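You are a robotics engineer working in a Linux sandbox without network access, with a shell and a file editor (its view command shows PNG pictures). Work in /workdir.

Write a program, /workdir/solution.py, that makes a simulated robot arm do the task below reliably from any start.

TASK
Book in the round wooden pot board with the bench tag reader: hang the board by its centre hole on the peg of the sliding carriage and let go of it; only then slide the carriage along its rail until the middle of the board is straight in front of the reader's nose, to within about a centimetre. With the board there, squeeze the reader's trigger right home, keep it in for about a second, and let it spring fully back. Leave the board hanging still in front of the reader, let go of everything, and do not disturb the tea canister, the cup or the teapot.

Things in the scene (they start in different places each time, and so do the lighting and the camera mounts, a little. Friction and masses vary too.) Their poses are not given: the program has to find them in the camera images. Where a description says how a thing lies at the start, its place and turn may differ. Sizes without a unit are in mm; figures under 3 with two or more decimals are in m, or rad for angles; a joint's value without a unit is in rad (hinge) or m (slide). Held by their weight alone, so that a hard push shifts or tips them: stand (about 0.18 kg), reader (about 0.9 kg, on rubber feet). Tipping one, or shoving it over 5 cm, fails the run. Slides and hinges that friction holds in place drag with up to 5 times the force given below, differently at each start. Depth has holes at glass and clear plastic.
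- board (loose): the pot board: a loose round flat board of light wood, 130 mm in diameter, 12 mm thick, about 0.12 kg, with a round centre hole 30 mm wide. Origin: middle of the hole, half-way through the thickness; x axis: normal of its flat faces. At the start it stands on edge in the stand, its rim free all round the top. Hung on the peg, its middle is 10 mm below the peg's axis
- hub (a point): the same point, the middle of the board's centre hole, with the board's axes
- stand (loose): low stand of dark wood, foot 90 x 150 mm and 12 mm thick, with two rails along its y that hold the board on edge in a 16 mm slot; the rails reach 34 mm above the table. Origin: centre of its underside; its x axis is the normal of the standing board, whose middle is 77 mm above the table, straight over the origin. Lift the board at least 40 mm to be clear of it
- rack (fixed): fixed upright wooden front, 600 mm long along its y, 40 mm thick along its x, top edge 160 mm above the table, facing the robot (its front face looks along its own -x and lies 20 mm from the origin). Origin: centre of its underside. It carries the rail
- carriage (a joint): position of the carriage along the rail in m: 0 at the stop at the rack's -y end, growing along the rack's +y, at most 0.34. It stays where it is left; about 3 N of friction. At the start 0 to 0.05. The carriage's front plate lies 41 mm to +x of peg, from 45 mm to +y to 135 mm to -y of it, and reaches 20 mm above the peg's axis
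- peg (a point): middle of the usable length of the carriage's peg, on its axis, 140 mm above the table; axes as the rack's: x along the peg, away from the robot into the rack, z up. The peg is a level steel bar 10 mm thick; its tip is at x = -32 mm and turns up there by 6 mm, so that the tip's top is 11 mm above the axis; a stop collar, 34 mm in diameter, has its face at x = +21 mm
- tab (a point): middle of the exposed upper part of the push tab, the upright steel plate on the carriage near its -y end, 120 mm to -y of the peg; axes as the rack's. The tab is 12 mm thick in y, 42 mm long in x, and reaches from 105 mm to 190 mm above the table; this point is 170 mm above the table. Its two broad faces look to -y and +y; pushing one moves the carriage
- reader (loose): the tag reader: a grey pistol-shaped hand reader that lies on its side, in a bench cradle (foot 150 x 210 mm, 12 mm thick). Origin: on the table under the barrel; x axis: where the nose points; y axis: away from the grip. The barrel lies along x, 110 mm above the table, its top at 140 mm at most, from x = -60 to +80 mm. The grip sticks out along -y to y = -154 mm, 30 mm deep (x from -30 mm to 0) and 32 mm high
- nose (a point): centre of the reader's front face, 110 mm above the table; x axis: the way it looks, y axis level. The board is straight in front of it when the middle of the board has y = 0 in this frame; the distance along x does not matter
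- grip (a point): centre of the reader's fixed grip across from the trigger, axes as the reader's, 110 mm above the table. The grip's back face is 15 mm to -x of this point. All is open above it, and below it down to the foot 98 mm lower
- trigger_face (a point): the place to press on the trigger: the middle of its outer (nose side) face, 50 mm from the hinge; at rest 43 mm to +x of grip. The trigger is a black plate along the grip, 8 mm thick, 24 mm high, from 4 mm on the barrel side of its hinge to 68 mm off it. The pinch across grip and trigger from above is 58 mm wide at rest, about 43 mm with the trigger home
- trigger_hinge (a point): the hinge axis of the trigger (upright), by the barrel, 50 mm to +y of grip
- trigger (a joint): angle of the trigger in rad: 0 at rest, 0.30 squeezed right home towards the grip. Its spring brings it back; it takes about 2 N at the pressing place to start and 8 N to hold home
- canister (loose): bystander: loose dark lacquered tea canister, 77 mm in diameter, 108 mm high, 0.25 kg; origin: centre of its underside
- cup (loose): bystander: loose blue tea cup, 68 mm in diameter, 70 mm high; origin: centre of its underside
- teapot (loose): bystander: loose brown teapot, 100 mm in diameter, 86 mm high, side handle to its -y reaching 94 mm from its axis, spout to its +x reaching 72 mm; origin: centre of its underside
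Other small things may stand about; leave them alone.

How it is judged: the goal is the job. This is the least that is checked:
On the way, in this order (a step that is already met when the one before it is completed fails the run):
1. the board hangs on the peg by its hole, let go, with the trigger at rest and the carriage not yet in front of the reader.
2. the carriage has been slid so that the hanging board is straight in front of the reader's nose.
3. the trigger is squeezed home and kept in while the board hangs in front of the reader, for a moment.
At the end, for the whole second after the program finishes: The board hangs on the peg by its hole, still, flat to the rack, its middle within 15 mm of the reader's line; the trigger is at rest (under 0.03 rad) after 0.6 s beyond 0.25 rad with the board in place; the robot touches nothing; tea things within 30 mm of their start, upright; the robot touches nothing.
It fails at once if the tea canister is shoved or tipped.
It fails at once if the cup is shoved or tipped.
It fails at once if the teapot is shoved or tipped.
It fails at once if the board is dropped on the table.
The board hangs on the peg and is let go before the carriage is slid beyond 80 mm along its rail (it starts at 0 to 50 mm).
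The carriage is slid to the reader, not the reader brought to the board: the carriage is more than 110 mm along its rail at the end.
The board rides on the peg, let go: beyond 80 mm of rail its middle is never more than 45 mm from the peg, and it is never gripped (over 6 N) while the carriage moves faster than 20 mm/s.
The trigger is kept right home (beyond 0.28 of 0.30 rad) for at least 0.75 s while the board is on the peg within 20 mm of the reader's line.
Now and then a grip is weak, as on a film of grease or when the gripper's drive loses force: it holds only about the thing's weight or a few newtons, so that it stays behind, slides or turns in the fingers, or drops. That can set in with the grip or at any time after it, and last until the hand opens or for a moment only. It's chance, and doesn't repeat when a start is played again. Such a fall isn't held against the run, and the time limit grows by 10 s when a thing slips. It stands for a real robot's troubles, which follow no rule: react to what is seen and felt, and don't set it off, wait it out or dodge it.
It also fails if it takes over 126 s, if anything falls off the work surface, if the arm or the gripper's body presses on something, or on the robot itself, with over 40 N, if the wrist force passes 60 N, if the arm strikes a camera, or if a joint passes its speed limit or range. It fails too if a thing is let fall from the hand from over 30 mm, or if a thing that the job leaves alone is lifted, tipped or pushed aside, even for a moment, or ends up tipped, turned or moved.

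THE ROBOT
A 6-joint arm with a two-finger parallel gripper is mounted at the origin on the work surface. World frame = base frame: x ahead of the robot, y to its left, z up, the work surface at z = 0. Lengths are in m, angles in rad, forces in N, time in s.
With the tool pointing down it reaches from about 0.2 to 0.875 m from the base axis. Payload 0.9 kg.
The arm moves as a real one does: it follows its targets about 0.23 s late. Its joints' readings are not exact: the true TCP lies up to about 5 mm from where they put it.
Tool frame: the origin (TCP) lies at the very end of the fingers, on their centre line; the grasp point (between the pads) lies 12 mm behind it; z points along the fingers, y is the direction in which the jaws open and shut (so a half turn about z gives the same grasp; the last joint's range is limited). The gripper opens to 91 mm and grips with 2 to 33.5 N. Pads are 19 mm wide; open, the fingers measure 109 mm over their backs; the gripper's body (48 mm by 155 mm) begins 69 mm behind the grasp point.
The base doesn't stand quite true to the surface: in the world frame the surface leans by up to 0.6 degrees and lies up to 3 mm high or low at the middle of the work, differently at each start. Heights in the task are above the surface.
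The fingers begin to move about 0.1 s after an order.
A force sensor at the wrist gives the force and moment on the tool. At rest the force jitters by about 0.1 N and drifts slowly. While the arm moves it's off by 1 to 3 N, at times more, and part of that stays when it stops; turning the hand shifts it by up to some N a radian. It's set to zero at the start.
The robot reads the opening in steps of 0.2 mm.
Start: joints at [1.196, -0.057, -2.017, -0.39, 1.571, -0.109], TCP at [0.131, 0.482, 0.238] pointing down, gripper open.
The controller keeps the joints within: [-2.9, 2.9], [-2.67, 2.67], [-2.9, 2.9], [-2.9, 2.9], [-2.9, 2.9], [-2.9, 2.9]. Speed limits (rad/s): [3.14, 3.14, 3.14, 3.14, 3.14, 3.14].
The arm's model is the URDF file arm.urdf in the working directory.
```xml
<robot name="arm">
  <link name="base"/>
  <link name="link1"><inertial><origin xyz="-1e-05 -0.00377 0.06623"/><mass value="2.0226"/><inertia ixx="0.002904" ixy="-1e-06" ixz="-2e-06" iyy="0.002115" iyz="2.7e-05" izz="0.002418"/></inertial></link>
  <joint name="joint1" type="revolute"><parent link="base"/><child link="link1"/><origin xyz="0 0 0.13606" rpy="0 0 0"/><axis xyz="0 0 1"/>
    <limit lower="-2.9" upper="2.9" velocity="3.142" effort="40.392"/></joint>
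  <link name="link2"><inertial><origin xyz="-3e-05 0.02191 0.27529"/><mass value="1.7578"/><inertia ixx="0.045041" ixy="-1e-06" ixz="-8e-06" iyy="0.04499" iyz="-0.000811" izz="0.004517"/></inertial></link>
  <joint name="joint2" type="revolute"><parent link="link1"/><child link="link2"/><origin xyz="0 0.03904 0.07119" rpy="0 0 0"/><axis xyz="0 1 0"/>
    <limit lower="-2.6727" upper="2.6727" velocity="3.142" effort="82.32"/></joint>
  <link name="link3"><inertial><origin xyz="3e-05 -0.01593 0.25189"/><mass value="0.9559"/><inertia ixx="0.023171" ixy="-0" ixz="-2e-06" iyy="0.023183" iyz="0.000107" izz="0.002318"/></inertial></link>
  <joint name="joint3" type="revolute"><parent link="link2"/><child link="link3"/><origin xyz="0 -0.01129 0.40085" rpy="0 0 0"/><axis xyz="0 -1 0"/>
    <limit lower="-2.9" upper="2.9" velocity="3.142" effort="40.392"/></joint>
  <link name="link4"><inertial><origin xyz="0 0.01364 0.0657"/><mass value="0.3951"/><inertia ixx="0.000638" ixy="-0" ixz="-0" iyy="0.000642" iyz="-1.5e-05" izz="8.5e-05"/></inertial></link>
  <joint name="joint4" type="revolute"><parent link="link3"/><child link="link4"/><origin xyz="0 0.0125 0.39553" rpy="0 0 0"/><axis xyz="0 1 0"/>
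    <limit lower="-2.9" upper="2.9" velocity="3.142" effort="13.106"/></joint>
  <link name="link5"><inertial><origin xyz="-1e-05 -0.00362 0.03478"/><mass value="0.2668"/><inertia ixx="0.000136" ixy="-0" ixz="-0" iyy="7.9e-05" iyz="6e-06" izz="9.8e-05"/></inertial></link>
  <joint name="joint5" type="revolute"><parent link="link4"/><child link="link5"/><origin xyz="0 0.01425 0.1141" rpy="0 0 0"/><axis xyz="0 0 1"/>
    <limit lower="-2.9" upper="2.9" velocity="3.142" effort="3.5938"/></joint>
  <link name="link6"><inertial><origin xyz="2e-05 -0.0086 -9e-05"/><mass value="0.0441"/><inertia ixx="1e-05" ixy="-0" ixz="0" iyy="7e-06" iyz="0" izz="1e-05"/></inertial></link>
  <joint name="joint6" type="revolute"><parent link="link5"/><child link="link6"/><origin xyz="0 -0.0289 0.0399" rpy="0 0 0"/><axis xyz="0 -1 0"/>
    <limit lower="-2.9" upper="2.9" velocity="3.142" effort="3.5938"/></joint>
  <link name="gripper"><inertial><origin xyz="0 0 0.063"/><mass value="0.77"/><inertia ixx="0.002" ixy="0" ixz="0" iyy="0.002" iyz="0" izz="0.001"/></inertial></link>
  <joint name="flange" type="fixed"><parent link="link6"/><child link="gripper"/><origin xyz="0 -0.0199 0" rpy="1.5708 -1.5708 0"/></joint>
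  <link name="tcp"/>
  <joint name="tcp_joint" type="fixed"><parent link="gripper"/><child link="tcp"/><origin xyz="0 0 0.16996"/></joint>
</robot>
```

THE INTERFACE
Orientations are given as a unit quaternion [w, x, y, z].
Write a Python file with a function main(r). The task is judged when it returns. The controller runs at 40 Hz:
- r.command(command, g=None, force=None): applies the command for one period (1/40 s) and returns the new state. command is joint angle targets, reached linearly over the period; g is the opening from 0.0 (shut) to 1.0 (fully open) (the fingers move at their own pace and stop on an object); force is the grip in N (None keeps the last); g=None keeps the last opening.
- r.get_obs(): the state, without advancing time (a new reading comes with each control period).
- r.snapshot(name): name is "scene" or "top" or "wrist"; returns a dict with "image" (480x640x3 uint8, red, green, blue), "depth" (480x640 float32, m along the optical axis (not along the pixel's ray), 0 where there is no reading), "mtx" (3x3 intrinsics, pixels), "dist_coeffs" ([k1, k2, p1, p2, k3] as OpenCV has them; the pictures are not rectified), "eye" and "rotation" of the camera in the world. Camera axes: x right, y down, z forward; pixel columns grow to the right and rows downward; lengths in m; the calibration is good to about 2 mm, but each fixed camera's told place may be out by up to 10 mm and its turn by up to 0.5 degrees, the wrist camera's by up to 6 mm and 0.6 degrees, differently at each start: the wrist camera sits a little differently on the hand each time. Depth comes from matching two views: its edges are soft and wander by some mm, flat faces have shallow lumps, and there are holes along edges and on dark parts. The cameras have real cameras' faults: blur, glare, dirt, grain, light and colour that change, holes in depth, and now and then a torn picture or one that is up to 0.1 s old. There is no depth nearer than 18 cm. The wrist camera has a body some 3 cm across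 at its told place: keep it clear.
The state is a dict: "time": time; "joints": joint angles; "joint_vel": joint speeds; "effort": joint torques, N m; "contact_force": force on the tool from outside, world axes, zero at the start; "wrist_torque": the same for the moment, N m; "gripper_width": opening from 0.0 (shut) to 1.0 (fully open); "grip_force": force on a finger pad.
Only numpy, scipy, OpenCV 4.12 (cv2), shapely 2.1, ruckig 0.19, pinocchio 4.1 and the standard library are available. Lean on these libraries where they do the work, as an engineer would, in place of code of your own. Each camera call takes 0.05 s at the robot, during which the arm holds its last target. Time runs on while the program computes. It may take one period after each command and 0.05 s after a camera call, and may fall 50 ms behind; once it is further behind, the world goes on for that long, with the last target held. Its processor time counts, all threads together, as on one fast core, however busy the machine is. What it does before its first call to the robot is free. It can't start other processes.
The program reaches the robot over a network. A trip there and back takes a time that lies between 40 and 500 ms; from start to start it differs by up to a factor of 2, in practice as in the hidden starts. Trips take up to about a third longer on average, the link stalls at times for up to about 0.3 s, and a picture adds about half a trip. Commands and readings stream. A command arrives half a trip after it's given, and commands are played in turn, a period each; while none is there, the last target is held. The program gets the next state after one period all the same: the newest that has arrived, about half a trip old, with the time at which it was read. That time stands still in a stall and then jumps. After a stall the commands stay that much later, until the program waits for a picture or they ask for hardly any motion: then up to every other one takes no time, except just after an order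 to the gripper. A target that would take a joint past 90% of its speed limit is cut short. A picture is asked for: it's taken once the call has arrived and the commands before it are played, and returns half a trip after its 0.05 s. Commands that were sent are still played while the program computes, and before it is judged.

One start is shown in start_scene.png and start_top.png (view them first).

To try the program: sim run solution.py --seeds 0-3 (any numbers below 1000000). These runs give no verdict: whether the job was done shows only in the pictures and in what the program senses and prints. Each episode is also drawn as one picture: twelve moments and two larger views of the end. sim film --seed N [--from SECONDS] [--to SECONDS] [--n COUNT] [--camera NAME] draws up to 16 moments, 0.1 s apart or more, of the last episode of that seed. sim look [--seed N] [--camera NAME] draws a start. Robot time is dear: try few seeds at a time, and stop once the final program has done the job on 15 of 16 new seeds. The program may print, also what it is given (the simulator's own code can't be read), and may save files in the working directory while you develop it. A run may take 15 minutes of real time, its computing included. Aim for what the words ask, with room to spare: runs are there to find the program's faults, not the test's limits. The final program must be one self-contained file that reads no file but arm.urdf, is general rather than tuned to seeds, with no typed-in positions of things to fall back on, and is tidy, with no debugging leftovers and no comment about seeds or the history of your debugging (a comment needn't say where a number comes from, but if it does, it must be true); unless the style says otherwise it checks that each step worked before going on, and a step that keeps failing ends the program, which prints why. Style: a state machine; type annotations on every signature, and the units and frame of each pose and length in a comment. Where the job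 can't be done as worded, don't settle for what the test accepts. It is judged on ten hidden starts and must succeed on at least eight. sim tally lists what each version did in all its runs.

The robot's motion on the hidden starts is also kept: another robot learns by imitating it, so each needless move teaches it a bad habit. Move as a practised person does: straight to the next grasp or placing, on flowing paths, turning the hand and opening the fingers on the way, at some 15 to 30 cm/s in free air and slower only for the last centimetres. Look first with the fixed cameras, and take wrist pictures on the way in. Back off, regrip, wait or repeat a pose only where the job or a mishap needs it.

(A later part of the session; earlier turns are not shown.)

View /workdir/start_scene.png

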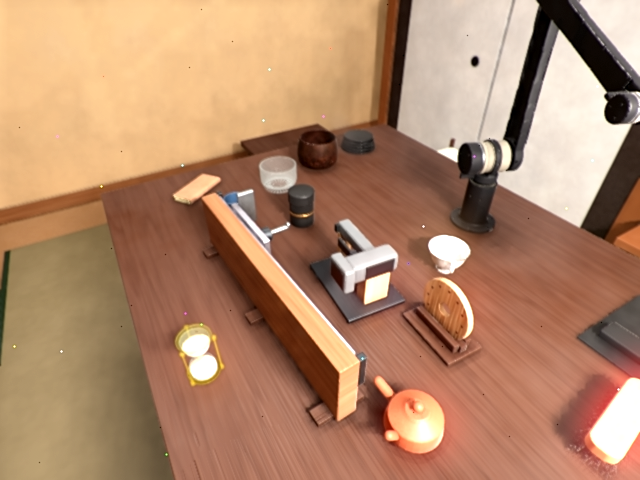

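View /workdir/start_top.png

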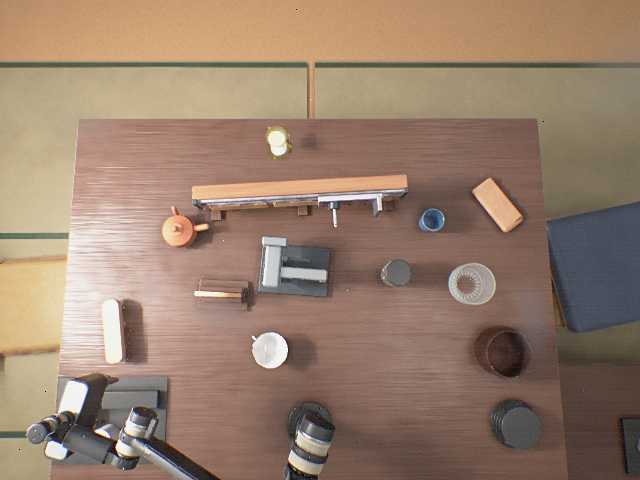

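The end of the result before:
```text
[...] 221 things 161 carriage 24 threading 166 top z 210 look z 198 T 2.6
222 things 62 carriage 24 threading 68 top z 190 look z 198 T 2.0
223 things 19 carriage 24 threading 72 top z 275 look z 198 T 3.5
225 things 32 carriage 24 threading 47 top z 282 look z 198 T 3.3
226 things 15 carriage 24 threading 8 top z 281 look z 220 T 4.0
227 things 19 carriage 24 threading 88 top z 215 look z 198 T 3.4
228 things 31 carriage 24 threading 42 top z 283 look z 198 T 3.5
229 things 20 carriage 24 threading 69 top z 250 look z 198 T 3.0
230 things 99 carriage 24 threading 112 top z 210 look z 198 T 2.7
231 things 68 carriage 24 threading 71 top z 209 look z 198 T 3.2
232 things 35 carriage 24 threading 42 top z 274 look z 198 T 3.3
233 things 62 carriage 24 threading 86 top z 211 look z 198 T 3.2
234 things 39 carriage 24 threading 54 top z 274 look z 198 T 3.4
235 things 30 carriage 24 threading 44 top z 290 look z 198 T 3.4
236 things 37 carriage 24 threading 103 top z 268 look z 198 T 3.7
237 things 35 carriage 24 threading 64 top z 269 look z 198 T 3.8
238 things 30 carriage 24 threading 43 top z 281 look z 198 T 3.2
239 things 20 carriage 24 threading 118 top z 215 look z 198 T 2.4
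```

```bash
cd /workdir; for s in 104 219 226 221 200; do sim run solution.py --seeds $s | grep -v "^1 run"; done
```

```text
seed 104: ran (2.21 s, 0.51 s of it while the program computed)
  peaks (forces smoothed over 0.04 s; joint_speed as a share of its limit): {'wrist_N': 0.01, 'joint_speed': 0.0}
  printed:
    The job cannot be done as worded: the reader's line is 52 mm beyond the end of the rail.
seed 219: ran (29.18 s)
  peaks (forces smoothed over 0.04 s; joint_speed as a share of its limit): {'wrist_N': 6.49, 'joint_speed': 0.25}
  printed:
    The trigger was home, at a pinch of 44.0 mm.
    The trigger is back, and the board is 2.9 mm off the reader's line.
    Booked in after 27.7 s.
seed 219 drawn, picture: /workdir/pics/film_78_219.png
seed 226: ran (32.55 s, 0.11 s of it while the program computed)
  peaks (forces smoothed over 0.04 s; joint_speed as a share of its limit): {'wrist_N': 16.81, 'joint_speed': 0.2}
  printed:
    6.9 s, CARRY: the grip went weak in the stand
    The trigger was home, at a pinch of 44.2 mm.
    The trigger is back, and the board is 7.1 mm off the reader's line.
    Booked in after 31.1 s.
seed 226 drawn, picture: /workdir/pics/film_79_226.png
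seed 221: ran (28.79 s, 0.23 s of it while the program computed)
  peaks (forces smoothed over 0.04 s; joint_speed as a share of its limit): {'wrist_N': 11.44, 'joint_speed': 0.42}
  printed:
    The trigger was home, at a pinch of 44.2 mm.
    The trigger is back, and the board is 9.4 mm off the reader's line.
    Booked in after 27.4 s.
seed 221 drawn, picture: /workdir/pics/film_80_221.png
seed 200: ran (29.5 s, 0.11 s of it while the program computed)
  peaks (forces smoothed over 0.04 s; joint_speed as a share of its limit): {'wrist_N': 12.67, 'joint_speed': 0.2}
  printed:
    The trigger was home, at a pinch of 44.4 mm.
    The trigger is back, and the board is -1.8 mm off the reader's line.
    Booked in after 28.0 s.
seed 200 drawn, picture: /workdir/pics/film_81_200.png
```

View /workdir/pics/film_79_226.png

View /workdir/pics/film_80_221.png

```bash
cd /workdir; sim film --seed 219 --from 26.4 --to 29.2 --n 16 --camera wrist
```

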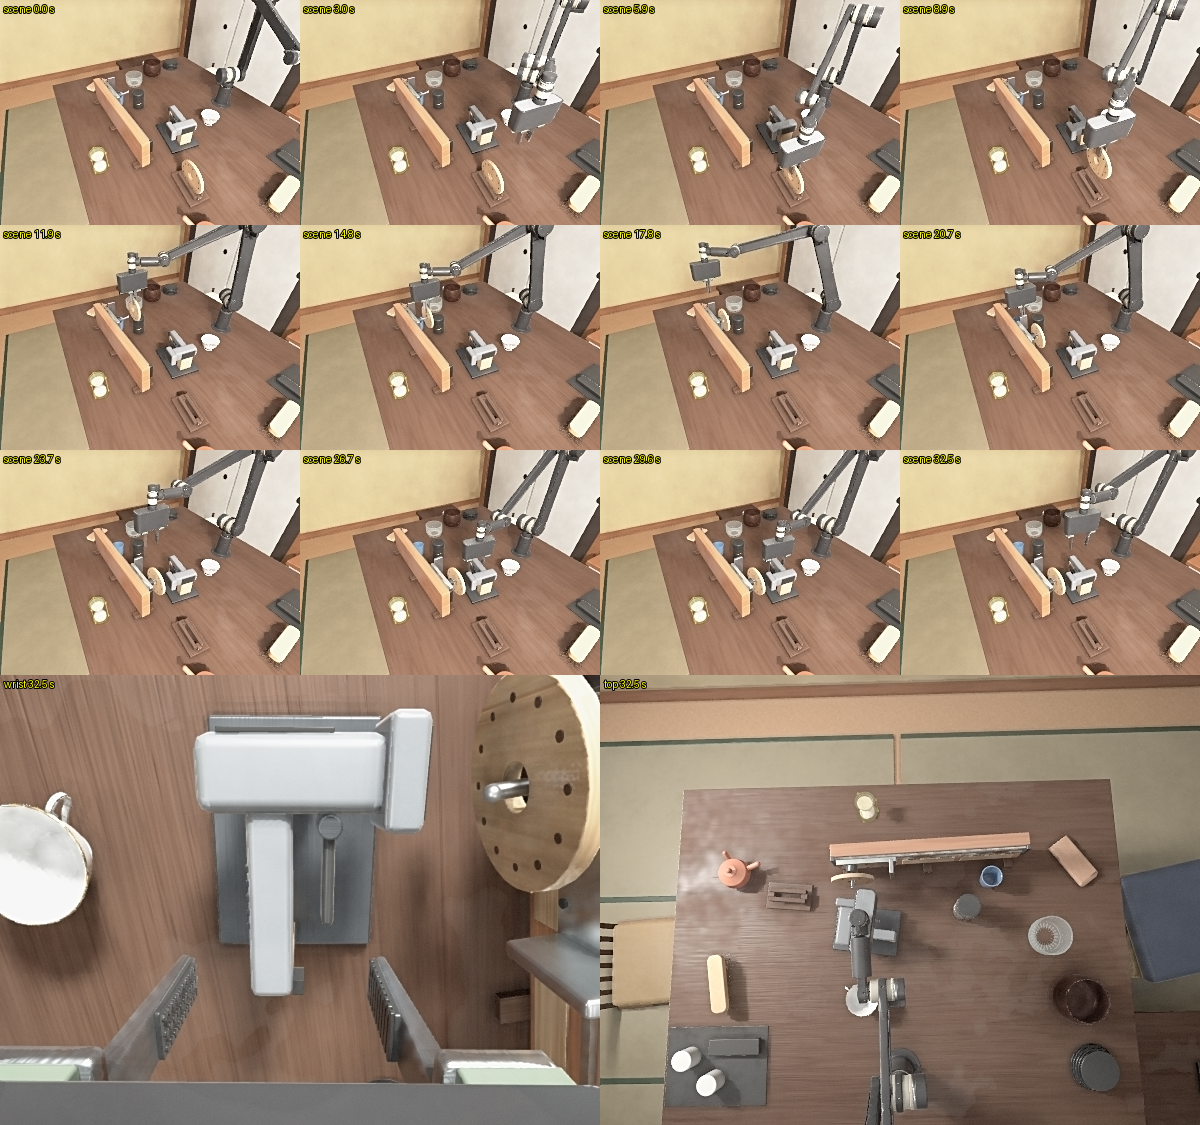

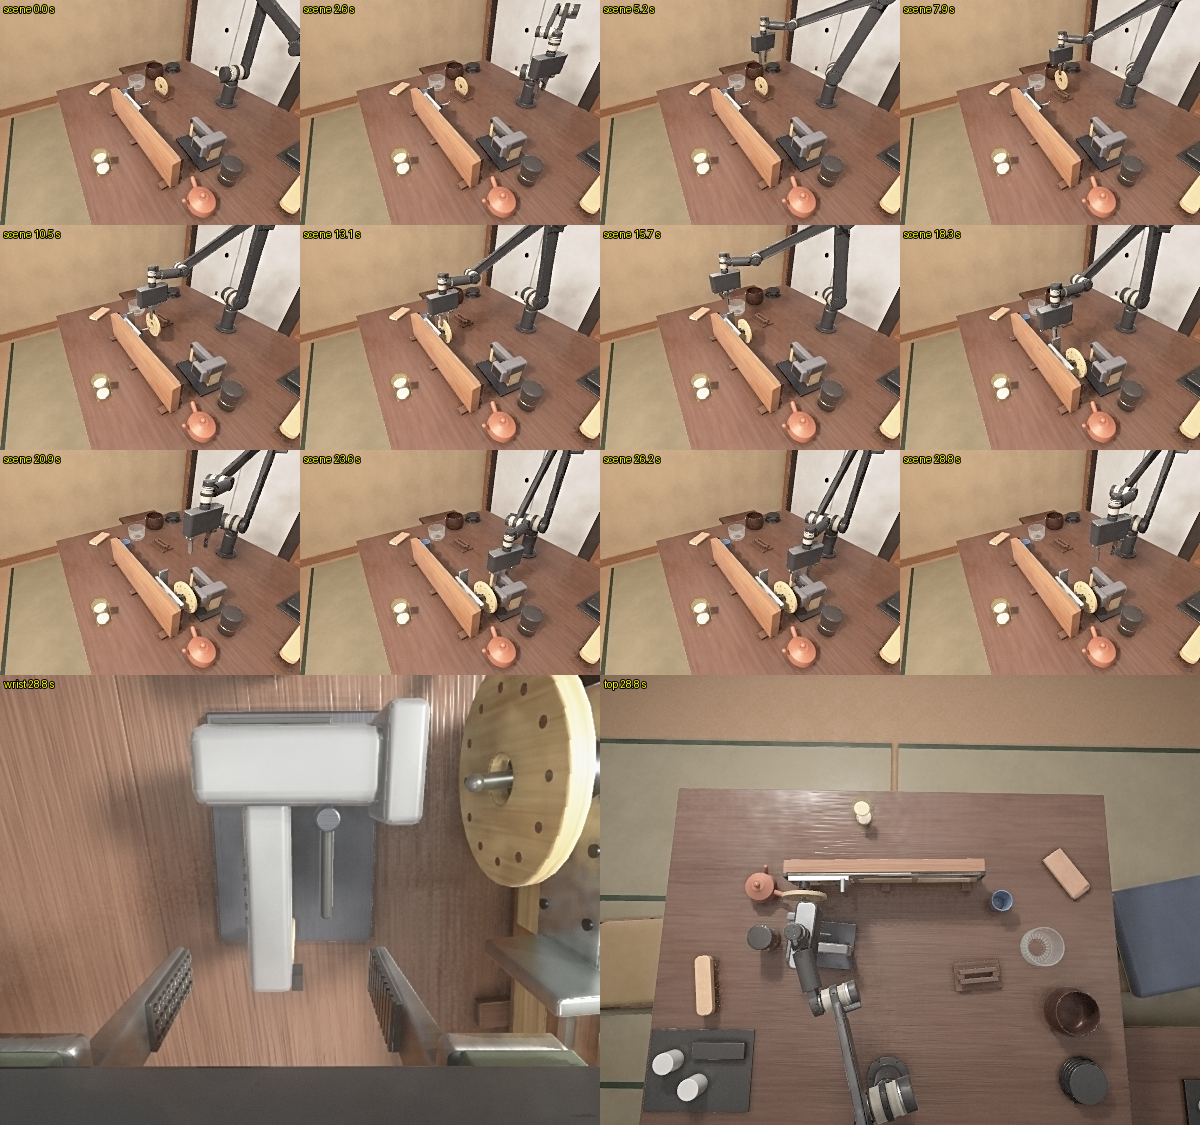

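```text
picture: /workdir/pics/part_3_219.png
```

View /workdir/pics/part_3_219.png

```bash
cd /workdir; python3 -c "
import cv2,numpy as np
im=cv2.imread('pics/part_3_219.png').astype(float);h=im.shape[0]//4;T=[im[r*225:(r+1)*225,c*300:(c+1)*300] for r in range(4) for c in range(4)]
print(im.shape,[round(np.abs(T[i][15:110,230:]-T[i-1][15:110,230:]).mean(),2) for i in range(1,16)])"; sed -n 300,520p solution.py; awk 'length>120' solution.py
```

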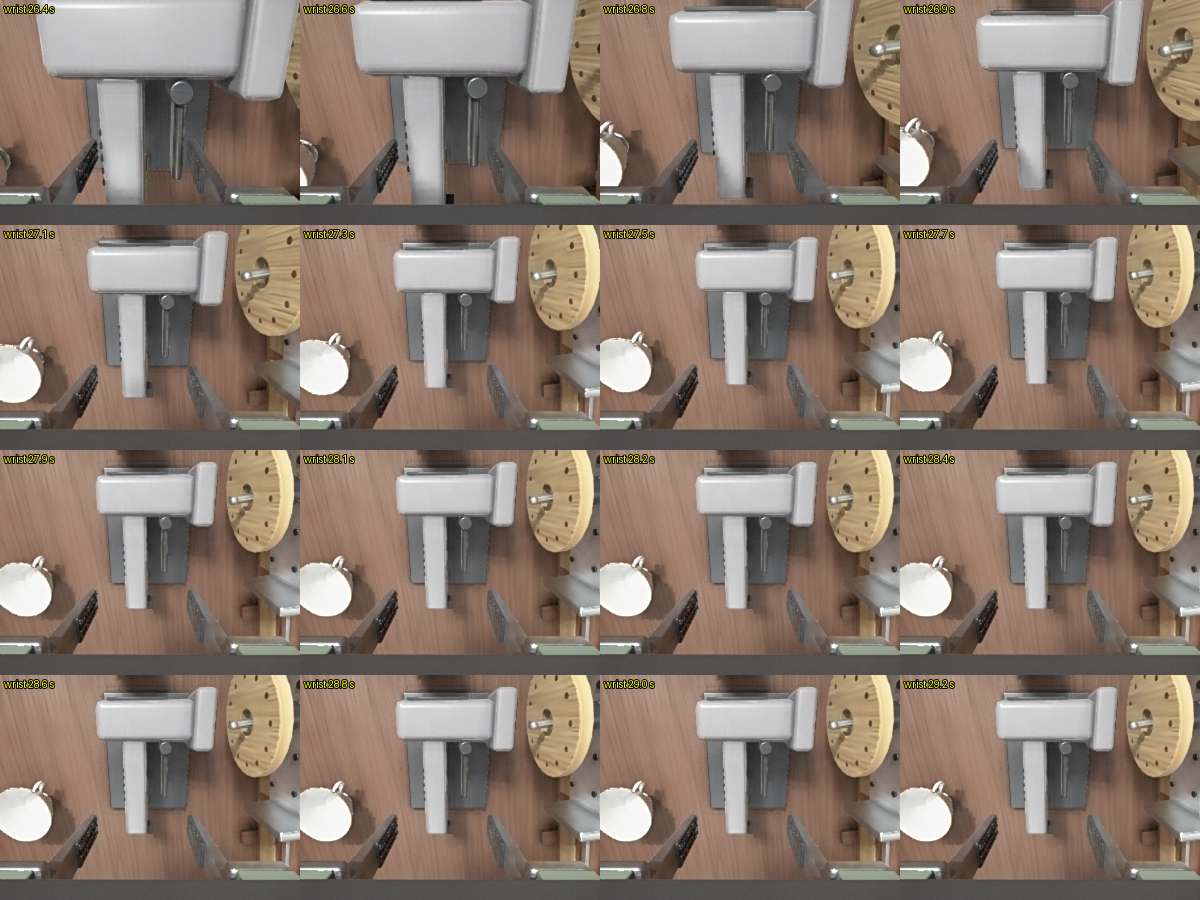

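```text
(900, 1200, 3) [np.float64(36.87), np.float64(40.64), np.float64(29.08), np.float64(32.43), np.float64(31.7), np.float64(19.8), np.float64(6.73), np.float64(3.28), np.float64(1.53), np.float64(0.5), np.float64(0.41), np.float64(0.27), np.float64(0.02), np.float64(0.02), np.float64(0.02)]
    flow = np.stack([view.project(to_world(guess + step, straddle)) - pixels for step in unit], axis=-1)

    def cost(steps: Array) -> Array:
        inner, outer = np.split(sample(grey, (pixels[..., None] + flow @ steps.reshape(3, -1))), 2)
        return -np.tanh((inner - outer) / 60).mean(axis=0)

    trials = np.mgrid[-10:11:2, -10:11:2, -8:9:2].reshape(3, -1).astype(float)
    start = trials[:, np.argmin(cost(trials))]
    found = minimize(lambda steps: cost(steps)[0], start, method="Nelder-Mead", options={
        "initial_simplex": start + np.eye(4, 3), "xatol": 0.05, "fatol": 1e-3})
    return guess + found.x @ unit


def fit_outline(points: Array, outline: Outline, guess: Array, name: str, yaw_spread: float) -> Array:
    """Pose near `guess` at which the outline follows the edge of `points` (m, world) seen from above."""
    half = 220  # mm, one cell each
    cells = np.round(to_frame(guess, points)[:, :2] * 1000).astype(int) + half
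    cells = cells[((cells >= 0) & (cells < 2 * half)).all(axis=1)]
    mask = np.zeros((2 * half, 2 * half), np.uint8)
    mask[tuple(cells.T)] = 1
    mask = cv2.morphologyEx(mask, cv2.MORPH_CLOSE, np.ones((3, 3)))
    mask = cv2.morphologyEx(mask, cv2.MORPH_OPEN, np.ones((3, 3)))
    for contour in cv2.findContours(mask, cv2.RETR_CCOMP, cv2.CHAIN_APPROX_SIMPLE)[0]:
        if cv2.contourArea(contour) < 150:
            cv2.fillPoly(mask, [contour], 1)
    field = edge_distance(mask)
    edge, normals = outline.points[:, :2] * 1000, outline.normals[:, :2]

    shifts = np.mgrid[-20:21:2, -20:21:2].reshape(2, 1, -1)
    inner, outer = (sample(field, (edge + side * normals).T[..., None] + shifts + half) for side in (-3, 3))
    shift = shifts[:, 0, np.argmax((np.tanh(outer / 2) - np.tanh(inner / 2)).sum(axis=0))]

    def residuals(fit: Array) -> Array:  # x and y (mm), yaw (0.01 rad), swelling of the edge (mm)
        places = edge @ turn(fit[2] / 100)[:2, :2].T + fit[:2] + half
        return np.append(sample(field, places.T) + fit[3], [fit[2] / 100 / yaw_spread, fit[3] * 2])

    fit = robust_fit(residuals, np.append(shift, [0.0, 0.0]), (3, 1))
    if np.mean(np.abs(residuals(fit)[:-2]) < 2) < 0.55:
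        raise StepFailed(f"the {name} is not where it should be in the wrist picture")
    return offset(guess, fit[0] / 1000, fit[1] / 1000) + [0, 0, 0, fit[2] / 100]


def fit_rim(points: Array, guess: Array, scales: Sequence[float]) -> tuple[Array, float]:
    """Middle (m) of a board whose rim runs through 2-d `points` (m), and the share of them on it."""
    def residuals(middle: Array) -> Array:  # mm, as are `scales`
        return np.linalg.norm(points * 1000 - middle, axis=1) - BOARD_RADIUS * 1000

    middle = robust_fit(residuals, guess * 1000, scales)
    return middle / 1000, float(np.mean(np.abs(residuals(middle)) < 2))


# ---------------------------------------------------------------- finding the things

@dataclass
class Layout:
    """The scene as the top camera sees it; poses with z on the table."""
    stand: Array
    peg: Array
    reader: Array
    rail_left: float  # m that the carriage can go before its +y stop
    obstacles: Array  # x, y (m, world) and height (m) of all that stands in front of the rack

    def shift(self, by: Array) -> None:
        """Move everything by a world vector (m), to agree with what the wrist camera sees."""
        for pose in (self.stand, self.peg, self.reader):
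            pose[:3] += by
        self.obstacles[:, :2] += by[:2]


def find_layout(view: View) -> Layout:
    """Find the standing board, the peg and the reader in the top picture."""
    points, heights = view.raised(0.05, 0.2)
    radius = np.hypot(points[:, 0], points[:, 1])
    reachable = (radius > 0.2) & (radius < 0.875) & (points[:, 0] > 0)
    points, heights = points[reachable], heights[reachable]

    rack = search(view, points[(heights > 0.145) & (heights < 0.18)], [(-0.03, 0.02, -0.3, 0.3)],
                  np.radians(np.arange(-20, 21, 2)), "rack")
    in_rack = to_frame(rack, points)
    top = in_rack[within(in_rack, (-0.02, 0.05, -0.28, 0.28)) & (heights > 0.145)]
    strips = np.round(top[:, 1] / 0.02)
    back = [(strip * 0.02, np.percentile(top[strips == strip, 0], 90)) for strip in np.unique(strips)]
    slope, back_x = np.polyfit(*np.transpose(back), 1)
    ends = np.percentile(in_rack[within(in_rack, (-0.015, 0.015, -0.33, 0.33)) & (heights > 0.145), 1], [1, 99])
    rack = offset(rack, back_x - 0.016, ends.mean()) - [0, 0, 0, slope]

    in_rack = to_frame(rack, points)
    ahead = in_rack[within(in_rack, (-0.1, -0.055, -0.3, 0.3)) & (heights > 0.1)]
    tab = in_rack[within(in_rack, (-0.095, -0.035, -0.3, 0.3)) & (heights > 0.168)]
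    if len(tab) < 3:
        raise StepFailed("the carriage is not found in the top picture")
    peg_y = np.median(tab[:, 1]) - TAB_Y
    collar = ahead[np.abs(ahead[:, 1] - peg_y) < 0.03]
    peg = offset(rack, PEG_IN_RACK_X, np.median(collar[:, 1]) if len(collar) else peg_y)
    peg = fit_bright_edges(view, joined(PEG_OUTLINE, TAB_OUTLINE, PLATE_OUTLINE), peg, 0.0)

    in_peg = to_frame(peg, points)
    free = ~(within(in_rack, (-0.06, 1.0, -0.315, 0.315)) | within(in_peg, (-0.045, 0.05, -0.025, 0.025))
             | within(in_peg, (-0.01, 0.05, -0.14, -0.1)))
    tall = free & (heights > 0.092) & (heights < 0.155)
    reader = search(view, points[tall], [(-0.06, 0.08, -0.025, 0.025), (-0.03, 0.0, -0.154, 0.0)],
                    rack[3] + np.radians(np.arange(-24, 25, 3)), "reader")
    reader = fit_bright_edges(view, joined(READER_OUTLINE, BARREL_SIDE_OUTLINE), reader, np.radians(4))

    tall &= ~within(to_frame(reader, points), (-0.08, 0.1, -0.175, 0.05))
    stand = search(view, points[tall], [(-0.005, 0.005, -0.05, 0.05)], np.radians(np.arange(-90, 90, 6)), "board")
    free &= ~within(to_frame(stand, points), (-0.025, 0.025, -0.08, 0.08))
    rail_left = PEG_AT_END_Y - to_frame(rack, peg[:3])[1]
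    return Layout(stand, peg, reader, rail_left, np.column_stack([points[free, :2], heights[free]]))


def find_board(view: View, guess: Array, hub_height: float, slack: float = 0.007) -> Array:
    """Pose of the middle of an upright board near `guess`, `hub_height` +- `slack` (m) above the table."""
    points, _ = view.raised(hub_height + 0.02, hub_height + BOARD_RADIUS + slack)
    points = points[within(to_frame(guess, points), (-0.033, 0.033, -0.09, 0.09))]
    if len(points) < 300:
        raise StepFailed("the board is not in the wrist picture")
    middle = np.append(np.median(points[:, :2], axis=0), [view.table_z(guess) + hub_height, guess[3]])
    near = to_frame(middle, points)
    middle[3] -= np.polyfit(near[:, 1], near[:, 0], 1)[0]
    near = to_frame(middle, points[np.argsort(-points[:, 2])])
    highest = np.unique(np.round(near[:, 1] * 1000), return_index=True)[1]  # in each mm across the board
    (y, z), share = fit_rim(near[highest, 1:], np.zeros(2), (8, 2, 1))
    if share < 0.4 or abs(z) > slack:
        raise StepFailed("the board is not upright at its proper height")
    return offset(middle, 0.0, y, z)


def find_standing_board(view: View, guess: Array) -> Array:
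    """Pose of the middle of the board, on edge in its stand or on the table."""
    rough = find_board(view, guess, STANDING_HUB, slack=0.016)
    hub_height = rough[2] - view.table_z(rough)
    points, _ = view.raised(hub_height + 0.035, hub_height + BOARD_RADIUS + 0.01)
    strip = fit_outline(points, RIM_OUTLINE, rough, "board", 0.2)
    return offset(strip, y=to_frame(strip, rough[:3])[1])


def find_held_board(view: View, tool: pin.SE3) -> Array | None:
    """Middle of the board in the fingers (m, tool frame), or None if its rim is not clear.

    The board is too near for depth, but it hides part of the scene from the camera's second view.
    The lines of sight along the edge of that shadow graze its rim. Where something else has left
    a hole in the depth too, they pass outside the rim; they never pass inside it.
    """
    mask = view.hand_mask()
    end_row, col = view.project(tool.act(np.array([0.02, 0.0, 0.0]))[None])[:, 0].astype(int)  # by the fingertips
    rows = np.nonzero(mask[:end_row, col])[0]
    cols = np.array([np.max(np.nonzero(mask[row, :col] == 0)[0], initial=0) for row in rows], int)
    lit = view.depth[rows, cols] > 0
    if lit.sum() < 20:
        return None
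    beyond = (view.unproject(rows[lit], cols[lit]) - tool.translation) @ tool.rotation
    second_eye = tool.actInv(view.eye + STEREO_BASE * view.axes[:, 0])
    sight = beyond - second_eye
    rim = (second_eye + sight * ((-BOARD_THICKNESS / 2 - second_eye[1]) / sight[:, 1:2]))[:, ::2]
    middles = np.mgrid[-15:16, 22:68].reshape(2, -1).T / 1000
    outside = (np.linalg.norm(rim - middles[:, None], axis=2) - BOARD_RADIUS) * 1000  # mm
    best = middles[np.argmax((np.exp(-outside ** 2 / 2) - 2 * (outside < -2)).sum(axis=1))]
    (x, z), share = fit_rim(rim, best, (0.7,))
    return np.array([x, 0.0, z]) if share > 0.3 else None


def find_peg(view: View, guess: Array) -> Array:
    """Pose of the peg near `guess`."""
    points, _ = view.raised(PEG_HEIGHT - 0.008, PEG_HEIGHT + 0.026)
    peg = fit_outline(points, joined(PEG_OUTLINE, COLLAR_OUTLINE, PLATE_OUTLINE), guess, "peg", 0.001)
    peg[2] = view.table_z(peg) + PEG_HEIGHT
    return peg


def find_reader(view: View, guess: Array) -> Array:
    """Pose of the reader near `guess`."""
    points, _ = view.raised(0.116, 0.146)
    reader = fit_outline(points, joined(READER_OUTLINE, SIDE_PLATE_OUTLINE), guess, "reader", 0.05)
    reader[2] = view.table_z(reader)
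    return reader


def trigger_is_back(view: View, reader: Array) -> bool:
    """Whether the trigger's free end is seen at its place of rest."""
    points = to_frame(reader, view.raised(0.112, 0.126)[0])
    end = points[within(points, (0.003, 0.035, -0.098, -0.08))]
    return len(end) > 20 and bool(np.median(end[:, 0]) > 0.021)


# ---------------------------------------------------------------- moving

@dataclass
class Leg:
    """A straight stretch of a path."""
    pose: Array                   # of the TCP at its end
    speed: float                  # m/s
    opening: float | None = None  # m, ordered as it begins


class Arm:
    """The robot, moved by TCP poses."""

    def __init__(self, robot: Any) -> None:
        self.model = pin.buildModelFromUrdf("arm.urdf")
        self.data = self.model.createData()
        self.tcp = self.model.getFrameId("tcp")
        self.robot = robot
        self.state = robot.get_obs()
        self.joints = np.array(self.state["joints"])  # last target, rad
        tool = self.tool()
        self.target = np.append(tool.translation, np.arctan2(tool.rotation[1, 1], tool.rotation[0, 1]))

    @property
    def opening(self) -> float:
        """Between the pads, m."""
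        return self.state["gripper_width"] * MAX_OPENING

    @property
    def force(self) -> Array:
        """On the hand from outside; N, world axes."""
        return np.asarray(self.state["contact_force"])

    def tool(self, joints: Array | None = None) -> pin.SE3:
        """The tool frame in the world, at `joints` or else as last read."""
        joints = np.asarray(self.state["joints"]) if joints is None else joints
```

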